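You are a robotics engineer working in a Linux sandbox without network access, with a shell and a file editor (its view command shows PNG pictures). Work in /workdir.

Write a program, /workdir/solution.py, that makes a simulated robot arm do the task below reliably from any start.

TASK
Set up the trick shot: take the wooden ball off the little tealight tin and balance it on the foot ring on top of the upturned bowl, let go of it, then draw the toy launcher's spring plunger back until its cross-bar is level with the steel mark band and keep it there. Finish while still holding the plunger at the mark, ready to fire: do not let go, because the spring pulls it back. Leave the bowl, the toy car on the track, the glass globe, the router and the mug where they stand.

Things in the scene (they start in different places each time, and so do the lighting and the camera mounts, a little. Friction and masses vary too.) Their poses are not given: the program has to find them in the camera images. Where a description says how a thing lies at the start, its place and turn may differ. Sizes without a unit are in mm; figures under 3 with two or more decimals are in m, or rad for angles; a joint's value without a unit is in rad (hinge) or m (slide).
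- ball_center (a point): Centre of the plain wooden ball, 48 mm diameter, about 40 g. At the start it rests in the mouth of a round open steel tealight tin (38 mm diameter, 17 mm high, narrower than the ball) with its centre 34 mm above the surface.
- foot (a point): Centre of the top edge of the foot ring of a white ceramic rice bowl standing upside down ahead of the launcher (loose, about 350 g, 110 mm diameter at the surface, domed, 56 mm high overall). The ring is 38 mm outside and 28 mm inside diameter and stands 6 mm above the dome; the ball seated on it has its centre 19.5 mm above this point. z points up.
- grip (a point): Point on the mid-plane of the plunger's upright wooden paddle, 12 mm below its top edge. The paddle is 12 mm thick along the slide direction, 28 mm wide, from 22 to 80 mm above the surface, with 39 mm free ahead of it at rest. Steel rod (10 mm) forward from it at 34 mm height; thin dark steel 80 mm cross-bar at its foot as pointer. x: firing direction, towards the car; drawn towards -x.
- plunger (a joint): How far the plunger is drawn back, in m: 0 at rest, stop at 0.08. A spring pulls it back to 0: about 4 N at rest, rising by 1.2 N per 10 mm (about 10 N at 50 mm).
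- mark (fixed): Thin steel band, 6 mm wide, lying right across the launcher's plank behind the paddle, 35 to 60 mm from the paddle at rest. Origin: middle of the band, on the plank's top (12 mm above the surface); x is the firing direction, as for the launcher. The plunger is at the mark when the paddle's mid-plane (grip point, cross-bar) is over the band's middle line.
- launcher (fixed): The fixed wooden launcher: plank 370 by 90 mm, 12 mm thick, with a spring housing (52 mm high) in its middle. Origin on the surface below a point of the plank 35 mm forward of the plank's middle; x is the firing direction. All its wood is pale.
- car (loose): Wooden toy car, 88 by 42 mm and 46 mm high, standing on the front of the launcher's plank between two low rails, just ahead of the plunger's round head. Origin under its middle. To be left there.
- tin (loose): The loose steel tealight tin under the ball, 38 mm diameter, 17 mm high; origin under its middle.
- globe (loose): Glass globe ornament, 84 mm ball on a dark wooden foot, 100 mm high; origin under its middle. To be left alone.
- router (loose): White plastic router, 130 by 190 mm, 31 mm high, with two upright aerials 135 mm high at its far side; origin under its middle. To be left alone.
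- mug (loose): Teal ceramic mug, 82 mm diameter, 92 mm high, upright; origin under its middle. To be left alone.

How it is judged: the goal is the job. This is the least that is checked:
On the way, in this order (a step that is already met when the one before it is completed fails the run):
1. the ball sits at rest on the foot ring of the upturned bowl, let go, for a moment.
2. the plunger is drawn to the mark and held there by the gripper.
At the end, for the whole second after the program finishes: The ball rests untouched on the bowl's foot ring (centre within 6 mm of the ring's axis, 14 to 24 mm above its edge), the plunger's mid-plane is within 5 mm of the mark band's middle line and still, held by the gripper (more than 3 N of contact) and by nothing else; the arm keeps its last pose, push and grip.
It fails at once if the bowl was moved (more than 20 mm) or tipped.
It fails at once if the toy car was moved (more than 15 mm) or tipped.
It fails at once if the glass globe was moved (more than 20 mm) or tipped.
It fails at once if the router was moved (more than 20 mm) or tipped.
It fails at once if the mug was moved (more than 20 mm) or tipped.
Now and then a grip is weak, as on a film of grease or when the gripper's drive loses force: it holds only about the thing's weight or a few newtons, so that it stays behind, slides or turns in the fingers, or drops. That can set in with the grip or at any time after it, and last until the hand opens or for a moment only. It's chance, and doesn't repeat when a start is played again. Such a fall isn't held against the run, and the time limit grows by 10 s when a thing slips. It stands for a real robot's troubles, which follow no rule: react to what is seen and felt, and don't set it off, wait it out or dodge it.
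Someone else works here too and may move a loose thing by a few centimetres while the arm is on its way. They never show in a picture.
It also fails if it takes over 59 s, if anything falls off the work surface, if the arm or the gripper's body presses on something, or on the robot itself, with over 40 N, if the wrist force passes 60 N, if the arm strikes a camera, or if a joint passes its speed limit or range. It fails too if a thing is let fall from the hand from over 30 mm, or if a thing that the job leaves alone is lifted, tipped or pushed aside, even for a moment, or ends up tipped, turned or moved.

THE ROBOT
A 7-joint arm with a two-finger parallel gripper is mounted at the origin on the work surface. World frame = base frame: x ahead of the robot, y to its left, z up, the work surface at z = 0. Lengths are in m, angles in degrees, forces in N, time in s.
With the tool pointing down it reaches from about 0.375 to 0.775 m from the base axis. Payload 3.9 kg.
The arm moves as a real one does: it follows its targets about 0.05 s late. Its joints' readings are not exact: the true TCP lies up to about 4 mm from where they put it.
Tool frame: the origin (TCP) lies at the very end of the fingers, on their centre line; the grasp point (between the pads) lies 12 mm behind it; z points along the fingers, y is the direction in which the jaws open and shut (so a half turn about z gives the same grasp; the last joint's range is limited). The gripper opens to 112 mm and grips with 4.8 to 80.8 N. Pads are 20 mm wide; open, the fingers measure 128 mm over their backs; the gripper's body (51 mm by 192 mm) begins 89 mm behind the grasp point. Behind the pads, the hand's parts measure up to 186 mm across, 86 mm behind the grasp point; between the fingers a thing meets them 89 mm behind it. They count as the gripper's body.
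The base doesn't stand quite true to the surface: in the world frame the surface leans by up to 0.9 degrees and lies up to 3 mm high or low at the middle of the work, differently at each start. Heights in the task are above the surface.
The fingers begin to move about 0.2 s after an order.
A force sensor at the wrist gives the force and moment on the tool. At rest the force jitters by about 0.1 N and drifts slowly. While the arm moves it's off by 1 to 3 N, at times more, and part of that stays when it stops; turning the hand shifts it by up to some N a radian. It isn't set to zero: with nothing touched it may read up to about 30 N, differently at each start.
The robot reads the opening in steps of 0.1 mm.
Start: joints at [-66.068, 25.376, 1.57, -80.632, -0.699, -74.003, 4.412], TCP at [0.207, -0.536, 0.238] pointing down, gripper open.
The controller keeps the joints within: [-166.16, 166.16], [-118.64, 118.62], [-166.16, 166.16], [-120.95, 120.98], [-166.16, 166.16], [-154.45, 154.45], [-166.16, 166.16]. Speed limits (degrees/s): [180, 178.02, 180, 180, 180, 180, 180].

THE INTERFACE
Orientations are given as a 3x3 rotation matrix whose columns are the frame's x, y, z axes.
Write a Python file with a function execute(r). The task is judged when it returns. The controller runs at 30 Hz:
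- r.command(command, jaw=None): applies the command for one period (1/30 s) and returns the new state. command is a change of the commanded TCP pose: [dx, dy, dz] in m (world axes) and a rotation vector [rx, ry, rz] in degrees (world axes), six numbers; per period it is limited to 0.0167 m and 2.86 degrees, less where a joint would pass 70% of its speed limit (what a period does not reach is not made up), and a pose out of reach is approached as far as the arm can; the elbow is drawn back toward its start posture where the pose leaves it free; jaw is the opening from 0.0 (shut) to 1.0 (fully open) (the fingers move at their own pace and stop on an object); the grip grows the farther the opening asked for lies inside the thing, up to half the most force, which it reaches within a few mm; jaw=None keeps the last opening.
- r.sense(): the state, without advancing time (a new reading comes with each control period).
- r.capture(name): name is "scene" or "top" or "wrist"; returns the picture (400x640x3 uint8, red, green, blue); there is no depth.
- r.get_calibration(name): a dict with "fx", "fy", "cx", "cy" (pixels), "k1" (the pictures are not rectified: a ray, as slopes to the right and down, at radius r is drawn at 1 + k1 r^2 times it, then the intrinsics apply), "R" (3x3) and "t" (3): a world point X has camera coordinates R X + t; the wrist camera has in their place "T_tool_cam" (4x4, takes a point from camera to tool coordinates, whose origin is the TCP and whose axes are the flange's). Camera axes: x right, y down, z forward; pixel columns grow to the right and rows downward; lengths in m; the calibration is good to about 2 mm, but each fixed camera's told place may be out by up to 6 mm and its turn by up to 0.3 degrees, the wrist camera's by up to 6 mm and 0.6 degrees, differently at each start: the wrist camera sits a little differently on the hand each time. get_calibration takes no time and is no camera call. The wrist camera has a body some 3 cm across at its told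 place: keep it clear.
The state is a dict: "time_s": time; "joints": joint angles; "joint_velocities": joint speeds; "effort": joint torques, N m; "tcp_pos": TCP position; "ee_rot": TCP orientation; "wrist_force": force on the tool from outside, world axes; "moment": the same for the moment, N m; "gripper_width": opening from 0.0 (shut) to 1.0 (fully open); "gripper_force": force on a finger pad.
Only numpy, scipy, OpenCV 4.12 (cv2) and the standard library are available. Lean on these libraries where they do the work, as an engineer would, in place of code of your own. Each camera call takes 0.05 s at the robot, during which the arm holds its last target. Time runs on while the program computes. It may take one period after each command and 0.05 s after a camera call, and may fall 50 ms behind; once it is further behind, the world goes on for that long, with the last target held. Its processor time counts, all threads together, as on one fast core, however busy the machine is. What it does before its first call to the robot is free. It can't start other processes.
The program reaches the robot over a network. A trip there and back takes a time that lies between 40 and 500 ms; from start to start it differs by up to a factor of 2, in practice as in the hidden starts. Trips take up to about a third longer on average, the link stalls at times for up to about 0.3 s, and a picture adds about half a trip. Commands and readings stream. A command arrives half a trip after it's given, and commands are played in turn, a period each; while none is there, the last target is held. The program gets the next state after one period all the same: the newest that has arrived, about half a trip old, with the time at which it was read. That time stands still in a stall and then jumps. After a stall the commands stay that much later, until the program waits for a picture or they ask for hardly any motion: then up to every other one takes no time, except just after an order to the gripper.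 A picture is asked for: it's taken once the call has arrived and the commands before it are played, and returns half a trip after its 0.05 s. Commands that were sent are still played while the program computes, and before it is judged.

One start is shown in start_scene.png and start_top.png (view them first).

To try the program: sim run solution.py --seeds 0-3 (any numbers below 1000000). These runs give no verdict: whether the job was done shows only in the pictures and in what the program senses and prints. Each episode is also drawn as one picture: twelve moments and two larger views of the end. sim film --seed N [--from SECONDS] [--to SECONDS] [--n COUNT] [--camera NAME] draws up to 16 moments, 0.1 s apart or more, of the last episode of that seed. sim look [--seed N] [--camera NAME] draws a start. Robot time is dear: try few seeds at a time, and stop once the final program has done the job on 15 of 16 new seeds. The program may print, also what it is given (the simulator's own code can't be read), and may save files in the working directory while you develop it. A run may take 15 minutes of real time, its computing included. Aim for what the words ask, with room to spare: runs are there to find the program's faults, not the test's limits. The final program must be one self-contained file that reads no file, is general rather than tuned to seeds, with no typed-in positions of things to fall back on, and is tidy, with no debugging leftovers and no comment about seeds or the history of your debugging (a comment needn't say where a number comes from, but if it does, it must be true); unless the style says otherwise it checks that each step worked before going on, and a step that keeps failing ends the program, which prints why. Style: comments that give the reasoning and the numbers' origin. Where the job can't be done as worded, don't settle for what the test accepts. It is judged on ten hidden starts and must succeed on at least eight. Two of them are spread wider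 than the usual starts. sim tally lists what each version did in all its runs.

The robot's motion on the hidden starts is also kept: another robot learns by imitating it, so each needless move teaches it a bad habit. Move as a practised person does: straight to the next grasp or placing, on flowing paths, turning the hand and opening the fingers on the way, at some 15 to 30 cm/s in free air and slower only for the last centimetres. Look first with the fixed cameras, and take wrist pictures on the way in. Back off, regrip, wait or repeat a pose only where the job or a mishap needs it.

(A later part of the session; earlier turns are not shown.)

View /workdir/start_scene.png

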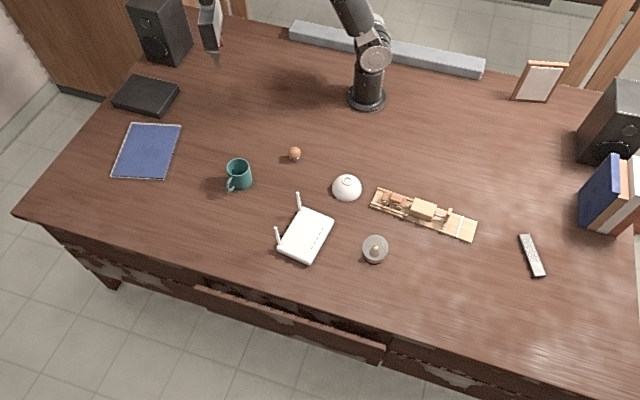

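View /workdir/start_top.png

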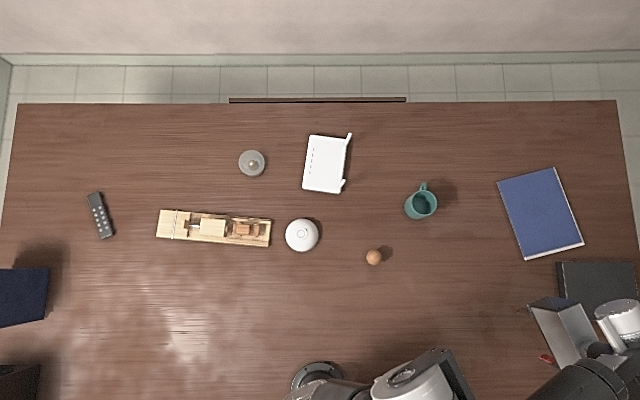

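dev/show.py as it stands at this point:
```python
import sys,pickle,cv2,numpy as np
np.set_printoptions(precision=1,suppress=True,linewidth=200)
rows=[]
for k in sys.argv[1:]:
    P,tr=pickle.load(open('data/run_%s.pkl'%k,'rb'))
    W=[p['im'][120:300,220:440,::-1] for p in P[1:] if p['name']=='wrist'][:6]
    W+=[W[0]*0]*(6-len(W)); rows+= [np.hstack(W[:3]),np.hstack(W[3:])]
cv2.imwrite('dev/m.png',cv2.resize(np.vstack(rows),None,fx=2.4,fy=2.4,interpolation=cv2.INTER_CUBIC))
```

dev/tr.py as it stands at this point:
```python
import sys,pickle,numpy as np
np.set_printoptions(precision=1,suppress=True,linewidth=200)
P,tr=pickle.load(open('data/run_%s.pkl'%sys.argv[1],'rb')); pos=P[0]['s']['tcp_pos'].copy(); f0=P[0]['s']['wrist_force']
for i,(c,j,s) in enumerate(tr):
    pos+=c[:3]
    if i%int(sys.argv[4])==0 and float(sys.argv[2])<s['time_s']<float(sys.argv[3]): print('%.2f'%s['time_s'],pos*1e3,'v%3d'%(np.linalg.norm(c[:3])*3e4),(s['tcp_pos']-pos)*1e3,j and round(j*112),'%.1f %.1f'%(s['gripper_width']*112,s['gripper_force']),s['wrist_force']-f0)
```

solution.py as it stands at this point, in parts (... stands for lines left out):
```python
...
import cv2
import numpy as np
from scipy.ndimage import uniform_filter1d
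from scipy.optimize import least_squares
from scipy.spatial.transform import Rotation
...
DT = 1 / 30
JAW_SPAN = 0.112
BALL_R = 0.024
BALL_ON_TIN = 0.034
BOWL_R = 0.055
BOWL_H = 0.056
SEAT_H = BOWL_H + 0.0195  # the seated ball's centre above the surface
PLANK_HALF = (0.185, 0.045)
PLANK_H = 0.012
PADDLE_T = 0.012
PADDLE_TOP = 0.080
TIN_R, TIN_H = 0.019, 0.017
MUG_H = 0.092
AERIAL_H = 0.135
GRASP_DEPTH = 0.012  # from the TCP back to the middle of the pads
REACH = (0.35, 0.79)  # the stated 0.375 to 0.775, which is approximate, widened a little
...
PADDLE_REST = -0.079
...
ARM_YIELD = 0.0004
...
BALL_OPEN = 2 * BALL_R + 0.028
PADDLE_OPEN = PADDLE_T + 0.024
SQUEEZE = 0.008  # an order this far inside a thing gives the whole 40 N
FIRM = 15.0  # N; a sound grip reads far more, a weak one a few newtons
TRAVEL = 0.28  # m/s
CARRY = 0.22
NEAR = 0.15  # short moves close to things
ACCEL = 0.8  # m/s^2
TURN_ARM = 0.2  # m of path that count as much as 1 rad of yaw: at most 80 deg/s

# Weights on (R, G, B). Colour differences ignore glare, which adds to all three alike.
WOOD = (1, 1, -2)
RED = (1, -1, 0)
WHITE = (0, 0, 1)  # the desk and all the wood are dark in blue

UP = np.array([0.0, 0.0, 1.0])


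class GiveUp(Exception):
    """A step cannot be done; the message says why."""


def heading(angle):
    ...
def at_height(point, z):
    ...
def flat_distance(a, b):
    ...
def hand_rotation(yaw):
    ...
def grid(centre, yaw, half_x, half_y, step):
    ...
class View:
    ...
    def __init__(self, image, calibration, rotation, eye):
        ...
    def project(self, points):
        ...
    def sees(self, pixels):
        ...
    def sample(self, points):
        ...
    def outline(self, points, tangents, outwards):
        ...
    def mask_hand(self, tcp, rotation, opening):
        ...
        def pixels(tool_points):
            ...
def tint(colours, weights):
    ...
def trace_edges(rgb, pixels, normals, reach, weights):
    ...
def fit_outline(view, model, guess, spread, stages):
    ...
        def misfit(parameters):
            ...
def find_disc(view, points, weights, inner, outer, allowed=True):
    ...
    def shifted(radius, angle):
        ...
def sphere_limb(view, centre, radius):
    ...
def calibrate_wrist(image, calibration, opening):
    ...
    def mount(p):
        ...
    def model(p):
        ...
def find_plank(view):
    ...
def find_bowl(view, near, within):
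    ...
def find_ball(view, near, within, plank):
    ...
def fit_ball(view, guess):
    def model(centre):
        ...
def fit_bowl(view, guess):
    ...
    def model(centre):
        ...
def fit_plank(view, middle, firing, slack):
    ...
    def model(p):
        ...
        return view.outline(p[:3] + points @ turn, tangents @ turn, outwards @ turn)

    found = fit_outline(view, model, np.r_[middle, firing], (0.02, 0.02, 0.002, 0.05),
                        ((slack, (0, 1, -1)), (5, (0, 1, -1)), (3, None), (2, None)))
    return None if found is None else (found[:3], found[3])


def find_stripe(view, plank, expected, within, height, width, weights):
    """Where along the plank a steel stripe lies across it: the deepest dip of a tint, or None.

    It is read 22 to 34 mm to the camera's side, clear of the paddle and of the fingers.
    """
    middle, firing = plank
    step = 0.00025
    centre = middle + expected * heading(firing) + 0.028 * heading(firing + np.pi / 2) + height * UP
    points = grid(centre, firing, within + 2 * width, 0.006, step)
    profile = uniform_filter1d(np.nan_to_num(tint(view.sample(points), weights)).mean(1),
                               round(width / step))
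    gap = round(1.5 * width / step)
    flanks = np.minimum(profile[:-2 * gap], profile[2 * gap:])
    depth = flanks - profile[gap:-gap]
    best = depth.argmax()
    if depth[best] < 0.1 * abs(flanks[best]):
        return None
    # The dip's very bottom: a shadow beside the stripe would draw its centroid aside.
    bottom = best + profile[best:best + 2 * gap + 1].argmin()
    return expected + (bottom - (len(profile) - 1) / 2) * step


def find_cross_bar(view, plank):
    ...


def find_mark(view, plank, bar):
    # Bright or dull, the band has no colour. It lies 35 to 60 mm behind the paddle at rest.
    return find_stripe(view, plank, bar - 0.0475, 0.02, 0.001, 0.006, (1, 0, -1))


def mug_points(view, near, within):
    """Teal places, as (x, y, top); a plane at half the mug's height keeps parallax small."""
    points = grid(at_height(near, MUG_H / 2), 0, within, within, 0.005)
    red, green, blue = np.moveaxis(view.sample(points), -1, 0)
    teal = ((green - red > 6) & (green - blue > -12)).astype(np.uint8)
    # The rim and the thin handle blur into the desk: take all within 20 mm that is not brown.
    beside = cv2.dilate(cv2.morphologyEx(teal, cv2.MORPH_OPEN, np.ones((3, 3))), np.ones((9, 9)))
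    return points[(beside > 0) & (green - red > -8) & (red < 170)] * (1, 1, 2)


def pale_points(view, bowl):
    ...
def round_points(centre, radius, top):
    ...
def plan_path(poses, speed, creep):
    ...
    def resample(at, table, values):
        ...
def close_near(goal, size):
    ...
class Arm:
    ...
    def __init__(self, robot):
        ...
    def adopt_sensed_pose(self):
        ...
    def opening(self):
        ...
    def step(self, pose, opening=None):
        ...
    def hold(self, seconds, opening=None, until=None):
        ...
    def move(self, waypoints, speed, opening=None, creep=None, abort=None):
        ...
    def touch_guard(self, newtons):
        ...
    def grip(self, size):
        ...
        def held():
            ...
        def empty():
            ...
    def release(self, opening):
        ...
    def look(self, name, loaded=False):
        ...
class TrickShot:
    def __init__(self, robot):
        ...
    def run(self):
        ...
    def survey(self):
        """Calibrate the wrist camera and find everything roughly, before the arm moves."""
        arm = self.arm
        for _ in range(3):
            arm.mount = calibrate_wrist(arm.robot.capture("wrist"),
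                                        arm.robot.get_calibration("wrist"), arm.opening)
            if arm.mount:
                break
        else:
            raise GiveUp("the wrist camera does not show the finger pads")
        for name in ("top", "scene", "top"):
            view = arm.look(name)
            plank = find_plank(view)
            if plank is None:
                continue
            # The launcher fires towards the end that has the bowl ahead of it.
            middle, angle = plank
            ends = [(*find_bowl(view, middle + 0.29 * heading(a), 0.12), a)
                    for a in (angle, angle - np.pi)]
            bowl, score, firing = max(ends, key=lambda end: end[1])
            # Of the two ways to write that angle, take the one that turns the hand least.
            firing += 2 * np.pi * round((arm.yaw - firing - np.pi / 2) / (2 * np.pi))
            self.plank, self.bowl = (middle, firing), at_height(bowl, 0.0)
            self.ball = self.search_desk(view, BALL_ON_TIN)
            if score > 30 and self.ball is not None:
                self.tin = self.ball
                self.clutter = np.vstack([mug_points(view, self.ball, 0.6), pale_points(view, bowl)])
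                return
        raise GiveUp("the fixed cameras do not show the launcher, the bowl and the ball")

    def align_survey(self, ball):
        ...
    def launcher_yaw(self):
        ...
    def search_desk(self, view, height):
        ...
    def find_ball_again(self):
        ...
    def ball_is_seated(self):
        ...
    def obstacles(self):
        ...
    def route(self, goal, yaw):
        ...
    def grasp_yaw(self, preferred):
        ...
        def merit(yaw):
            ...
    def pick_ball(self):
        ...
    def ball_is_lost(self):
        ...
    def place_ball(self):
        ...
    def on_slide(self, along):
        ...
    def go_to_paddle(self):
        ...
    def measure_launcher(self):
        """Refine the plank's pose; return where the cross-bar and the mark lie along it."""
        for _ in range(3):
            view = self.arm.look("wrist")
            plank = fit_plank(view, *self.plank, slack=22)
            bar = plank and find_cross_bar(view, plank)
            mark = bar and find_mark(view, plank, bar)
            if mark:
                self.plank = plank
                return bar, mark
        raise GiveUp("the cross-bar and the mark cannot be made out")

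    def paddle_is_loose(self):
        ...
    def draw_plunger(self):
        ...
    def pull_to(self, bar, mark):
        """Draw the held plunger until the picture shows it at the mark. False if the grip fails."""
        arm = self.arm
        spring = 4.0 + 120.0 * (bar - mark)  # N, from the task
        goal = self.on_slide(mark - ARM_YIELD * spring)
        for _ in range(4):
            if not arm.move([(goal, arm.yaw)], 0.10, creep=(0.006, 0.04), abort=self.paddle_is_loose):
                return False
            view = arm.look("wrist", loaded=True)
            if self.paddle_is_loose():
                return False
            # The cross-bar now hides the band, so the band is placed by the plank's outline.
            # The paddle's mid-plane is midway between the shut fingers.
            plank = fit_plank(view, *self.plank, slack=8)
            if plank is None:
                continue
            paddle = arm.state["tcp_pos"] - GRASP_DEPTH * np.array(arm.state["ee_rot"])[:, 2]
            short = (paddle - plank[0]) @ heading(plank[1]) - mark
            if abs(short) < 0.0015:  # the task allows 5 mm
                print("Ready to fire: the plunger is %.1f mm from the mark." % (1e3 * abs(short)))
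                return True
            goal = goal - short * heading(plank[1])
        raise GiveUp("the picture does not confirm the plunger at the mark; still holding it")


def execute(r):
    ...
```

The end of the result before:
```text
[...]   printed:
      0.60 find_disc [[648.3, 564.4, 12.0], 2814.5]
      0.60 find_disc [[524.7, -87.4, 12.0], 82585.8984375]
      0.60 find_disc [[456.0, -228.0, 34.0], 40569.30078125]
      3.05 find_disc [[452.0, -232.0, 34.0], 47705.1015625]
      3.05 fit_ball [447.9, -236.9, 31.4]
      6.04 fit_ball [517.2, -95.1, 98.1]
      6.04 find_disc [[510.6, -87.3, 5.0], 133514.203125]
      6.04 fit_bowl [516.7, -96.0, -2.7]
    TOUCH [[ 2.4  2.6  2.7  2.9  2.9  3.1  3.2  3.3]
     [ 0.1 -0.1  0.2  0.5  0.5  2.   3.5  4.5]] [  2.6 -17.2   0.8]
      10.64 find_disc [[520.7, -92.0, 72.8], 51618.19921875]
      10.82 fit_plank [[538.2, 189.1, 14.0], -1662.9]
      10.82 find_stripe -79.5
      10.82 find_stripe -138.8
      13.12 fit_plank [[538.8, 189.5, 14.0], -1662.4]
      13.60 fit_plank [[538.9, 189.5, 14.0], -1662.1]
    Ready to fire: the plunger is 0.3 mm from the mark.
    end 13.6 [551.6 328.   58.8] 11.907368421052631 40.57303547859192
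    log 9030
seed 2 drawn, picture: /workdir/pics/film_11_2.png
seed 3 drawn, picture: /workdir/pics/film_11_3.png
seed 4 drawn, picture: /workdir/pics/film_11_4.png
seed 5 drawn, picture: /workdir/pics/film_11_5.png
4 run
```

```bash
cd /workdir; python3 dev/show.py 4893 1943; python3 dev/tr.py 1943 11 15 3;  python3 dev/tr.py 3610 12.4 15 3
```

View /workdir/dev/m.png

```text
11.01 [506.5 269.8 107.3] v 24 [-0.  -0.1  2.3] None 36.0 0.0 [0.5 0.  0. ]
11.11 [507.6 268.7 100.7] v 91 [-1.3  1.1  8.2] None 36.0 0.0 [ 0.7 -0.   0.4]
11.22 [509.  267.3  88.6] v128 [-1.  3. 16.] None 36.0 0.0 [-0.1  0.3  1.3]
11.31 [509.6 266.6  77.8] v 94 [ 1.4  2.7 16.4] None 36.0 0.0 [ 0.6 -0.1  0.3]
11.41 [509.8 266.5  69.6] v 79 [ 0.8 -0.  11.4] None 36.0 0.0 [ 0.4  0.4 -1. ]
11.52 [509.8 266.5  61.7] v 77 [ 0.6 -0.9  9.4] None 36.0 0.0 [ 1.   0.2 -0.9]
11.62 [509.8 266.5  56.2] v 40 [ 0.5 -0.5  7.4] 4 36.0 0.0 [ 0.1  0.1 -0.2]
11.72 [509.8 266.5  54.8] v  4 [ 0.1 -0.5  2.3] 4 36.0 0.0 [ 1.   0.5 -0.7]
11.81 [509.8 266.5  54.8] v  0 [-0.2 -0.5 -0.1] 4 36.0 0.0 [ 0.9 -0.1  0.1]
11.91 [509.8 266.5  54.8] v  0 [-0.3 -0.6 -0. ] 4 30.1 0.0 [ 0.7 -0.1  0.4]
12.01 [509.8 266.5  54.8] v  0 [ 0.4  3.2 -0.1] 4 18.6 8.4 [ 4.2 16.5  1.6]
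12.09 [509.8 266.6  54.8] v  4 [0.9 6.3 0. ] None 11.9 40.4 [ 7.8 14.2 -1.5]
12.22 [510.2 269.1  54.8] v 42 [0.4 3.8 0.1] None 11.9 40.4 [ 9.1 15.7 -5.2]
12.30 [511.5 276.8  54.8] v 91 [-0.8 -3.8 -0. ] None 11.9 40.4 [ 4.   8.5 -2.4]
12.41 [513.3 286.6  54.8] v100 [ -2.6 -13.5  -0.2] None 11.9 40.2 [ 4.6 -4.   4.7]
12.52 [515.  296.4  54.8] v 99 [ -4.1 -22.   -0.1] None 11.8 40.1 [ 3.4 -6.7 -4.1]
12.61 [516.7 306.2  54.8] v 98 [ -4.3 -24.2  -0.2] None 11.8 40.1 [ 1.2 -5.1  1.2]
12.71 [518.1 314.2  54.8] v 69 [ -3.9 -23.2  -0.3] None 11.8 40.2 [-0.4 -6.4  2. ]
12.81 [518.8 318.7  54.8] v 35 [ -3.1 -19.2  -0.4] None 11.8 40.3 [-1.2 -7.5  3. ]
12.92 [519.2 320.6  54.8] v 11 [ -1.9 -13.4  -0.5] None 11.8 40.3 [-3.1 -8.   5. ]
13.26 [519.2 320.9  54.8] v  3 [-0.8 -7.1 -0.5] None 11.8 40.3 [-1.5 -8.4  3.5]
13.35 [519.5 322.3  54.8] v 17 [-1.  -8.5 -0.5] None 11.8 40.3 [-1.4 -8.8  3.7]
13.45 [519.7 323.6  54.8] v  7 [-1.1 -8.9 -0.5] None 11.8 40.3 [-0.8 -9.2  2.6]
12.45 [507.  309.2  56.8] v 34 [1.  0.7 6.7] 4 36.0 0.0 [0.3 0.1 0.1]
12.55 [507.  309.2  55.8] v  2 [ 0.7 -0.3  1.7] 4 36.0 0.0 [ 0.2 -0.4 -0.8]
12.65 [507.  309.2  55.8] v  0 [ 0.6 -0.8  0.2] 4 34.6 0.0 [-0.  -0.   0.1]
12.75 [507.  309.2  55.8] v  0 [ 0.3 -0.6  0.2] 4 24.4 0.0 [0.1 0.2 0.1]
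12.85 [507.  309.2  55.8] v  0 [ 0.2 -0.2  0.3] 4 12.3 5.3 [ 1.2 10.9 -0.1]
12.95 [507.1 309.6  55.8] v 10 [ 0.1 -0.4  0.3] None 11.8 40.4 [ 1.9  1.6 -1.6]
13.05 [507.8 313.9  55.8] v 62 [-0.7 -4.7  0.3] None 11.8 40.4 [ 5.   2.5 -5.1]
13.15 [509.4 322.7  55.8] v 98 [ -2.  -12.6   0.2] None 11.8 40.4 [ 1.2 -5.6  0.8]
13.25 [511.1 332.5  55.8] v 99 [ -2.4 -15.2   0.3] None 11.8 40.5 [-1.4 -4.   3. ]
13.35 [512.9 342.3  55.8] v 98 [ -2.5 -15.9   0.3] None 11.8 40.5 [-2.7 -5.7  4. ]
13.45 [514.3 350.2  55.8] v 68 [ -2.3 -15.    0.4] None 11.9 40.6 [-4.6 -6.8  6.7]
13.55 [515.1 354.7  55.8] v 35 [ -1.6 -11.3   0.4] None 11.9 40.6 [-4.5 -7.   8.5]
13.65 [515.4 356.5  55.8] v 10 [-1.  -8.2  0.4] None 11.9 40.6 [-4.  -7.9  9.7]
13.88 [515.5 356.8  55.8] v  3 [-0.6 -6.   0.5] None 11.9 40.6 [-3.3 -8.2  8. ]
13.98 [515.7 358.1  55.8] v 15 [-0.8 -7.3  0.5] None 11.9 40.6 [-3.8 -8.8  7.4]
14.08 [515.9 359.2  55.8] v  5 [-0.8 -7.3  0.5] None 11.9 40.6 [-3.2 -8.8  7.2]
```

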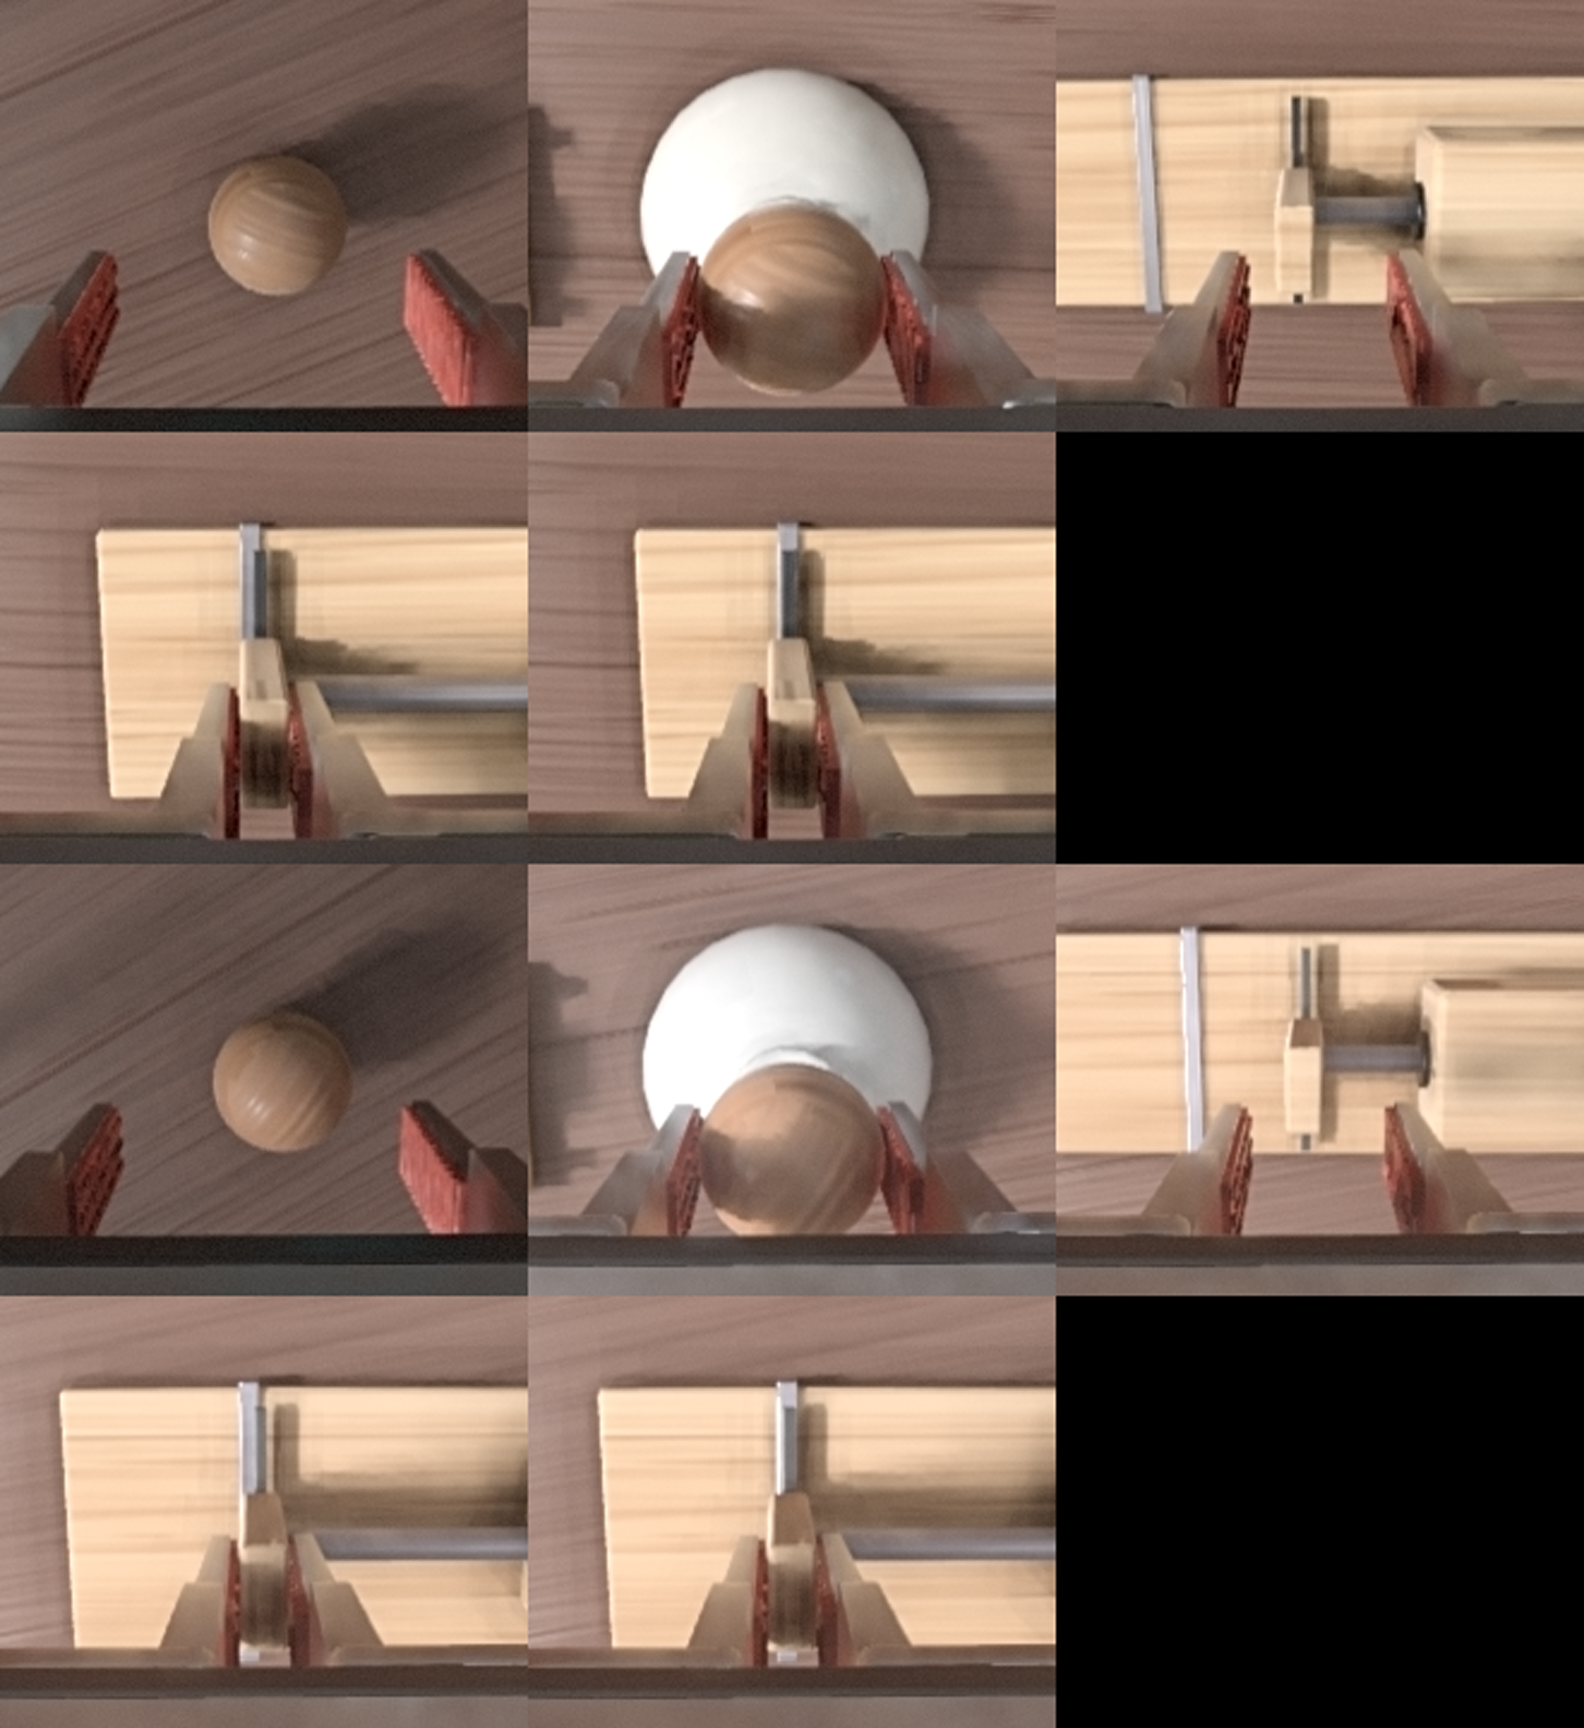

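```bash
cd /workdir; python3 - <<'E'
s=open('solution.py').read()
def rep(a,b):
    global s
    assert s.count(a)==1,(s.count(a),a); s=s.replace(a,b)
a=s.index('def find_stripe'); b=s.index('def mug_points')
s=s[:a]+'''def find_steel(view, plank, expected, within, height, width):
    """Where along the plank a steel stripe lies across it, or None.

    It is read 22 to 34 mm to the camera's side, clear of the paddle and of the fingers.
    """
    middle, firing = plank
    step = 0.00025
    centre = middle + expected * heading(firing) + 0.028 * heading(firing + np.pi / 2) + height * UP
    points = grid(centre, firing, within + 1.5 * width, 0.006, step)
    profile = uniform_filter1d(np.nan_to_num(tint(view.sample(points), STEEL)).mean(1),
                               round(width / step))
    gap = round(1.5 * width / step)
    height_over_flanks = profile[gap:-gap] - np.maximum(profile[:-2 * gap], profile[2 * gap:])
    best = height_over_flanks.argmax()
    if height_over_flanks[best] < 6:
        return None
    peak = best + profile[best:best + 2 * gap + 1].argmax()
    return expected + (peak - (len(profile) - 1) / 2) * step


'''+s[b:]
rep('''WHITE = (0, 0, 1)  # the desk and all the wood are dark in blue
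''','''WHITE = (0, 0, 1)  # the desk and all the wood are dark in blue
STEEL = (-1, 0, 1.4)  # about 0 for the pale wood, lit or shaded, and positive for any grey
''')
rep('''            bar = plank and find_cross_bar(view, plank)
            mark = bar and find_mark(view, plank, bar)
            if mark:
''','''            if plank is None:
                continue
            # The cross-bar is some 4 mm thick and 8 mm above the plank; the band is 6 mm wide
            # and lies 35 to 60 mm behind it.
            bar = find_steel(view, plank, PADDLE_REST, 0.006, 0.008, 0.004)
            mark = find_steel(view, plank, PADDLE_REST - 0.0475, 0.022, 0.001, 0.006)
            if bar is not None and mark is not None:
''')
open('solution.py','w').write(s)
E
sed -i 's/find_stripe/find_steel/' dev/wrap.py
cat > dev/t4.py <<'E'
import sys,pickle,glob; sys.path.insert(0,'.')
from solution import *
np.set_printoptions(precision=1,suppress=True,linewidth=200)
for f in sorted(glob.glob('data/run_*')):
    P,tr=pickle.load(open(f,'rb')); m=calibrate_wrist(P[0]['im'],P[0]['cal'],.112)
    W=[p for p in P if p['name']=='wrist' and abs(p['s']['gripper_width']*112-36)<1]
    if not W: continue
    p=W[0]; R=p['s']['ee_rot']; t=p['s']['tcp_pos']; v=View(p['im'],p['cal'],R@m[0],t+R@m[1]); v.mask_hand(t,R,.036)
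    fir=np.arctan2(R[1,0],R[0,0])-np.pi/2; pl=fit_plank(v,at_height(t,t[2]-.093)+.079*heading(fir),fir,22)
    bar=find_steel(v,pl,PADDLE_REST,.006,.008,.004); mk=find_steel(v,pl,PADDLE_REST-.0475,.022,.001,.006)
    def dep(e,h,w):
        c=pl[0]+e*heading(pl[1])+.028*heading(pl[1]+np.pi/2)+h*UP; pr=tint(v.sample(grid(c,pl[1],.009,.006,.001)),STEEL).mean(1); return pr.round()[::2]
    cmd=P[0]['s']['tcp_pos']+sum(c[:3] for c,_,_ in tr); e=P[-1]['s']['tcp_pos']; sag=(e-cmd)@heading(pl[1])
    print(f,round(bar*1e3,1),round(mk*1e3,1),'r %.2f'%np.hypot(*e[:2]),'sag %.1f  %.2f'%(sag*1e3,sag*1e3/(4+120*(bar-mk))),dep(bar,.008,0),dep(mk,0,0))
E
python3 dev/t4.py
```

```text
data/run_1943.pkl -81.0 -125.2 r 0.61 sag 6.5  0.69 [  2.   3.  -0.   4.  32.  23.  20.   8. -18. -10.] [ 3.  4. 16. 70. 86. 89. 50. 11.  5.  3.]
data/run_2911.pkl -80.8 -133.2 r 0.68 sag 4.7  0.45 [ 1. -1. -1. 13. 26. 17.  8. -2.  3.  4.] [ 8.  7. 18. 37. 67. 64. 32. 12.  4.  4.]
data/run_3610.pkl -82.2 -125.5 r 0.63 sag 5.5  0.60 [11. 13. 10.  5. 27. 27.  9. 29. -6. -7.] [23. 18. 26. 64. 75. 83. 40. 19. 17. 16.]
data/run_4893.pkl -81.5 -138.0 r 0.60 sag 6.3  0.59 [ -3.  -2.  -3.  -5.  22.   7.   9.   9. -24. -15.] [-0. -0. 16. 56. 77. 78. 32.  5.  1. -2.]
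data/run_7014.pkl -81.0 -120.0 r 0.53 sag 4.2  0.48 [12. 12.  8. 11. 37. 27. 22. 13. -9. -2.] [14. 13. 23. 69. 86. 87. 59. 21. 14. 13.]
data/run_9030.pkl -81.5 -139.0 r 0.64 sag 7.0  0.64 [  0.   1.  -3.   2.  28.   7.  11.   0. -13. -10.] [ 2.  2. 16. 37. 62. 61. 28. 11.  2.  2.]
```

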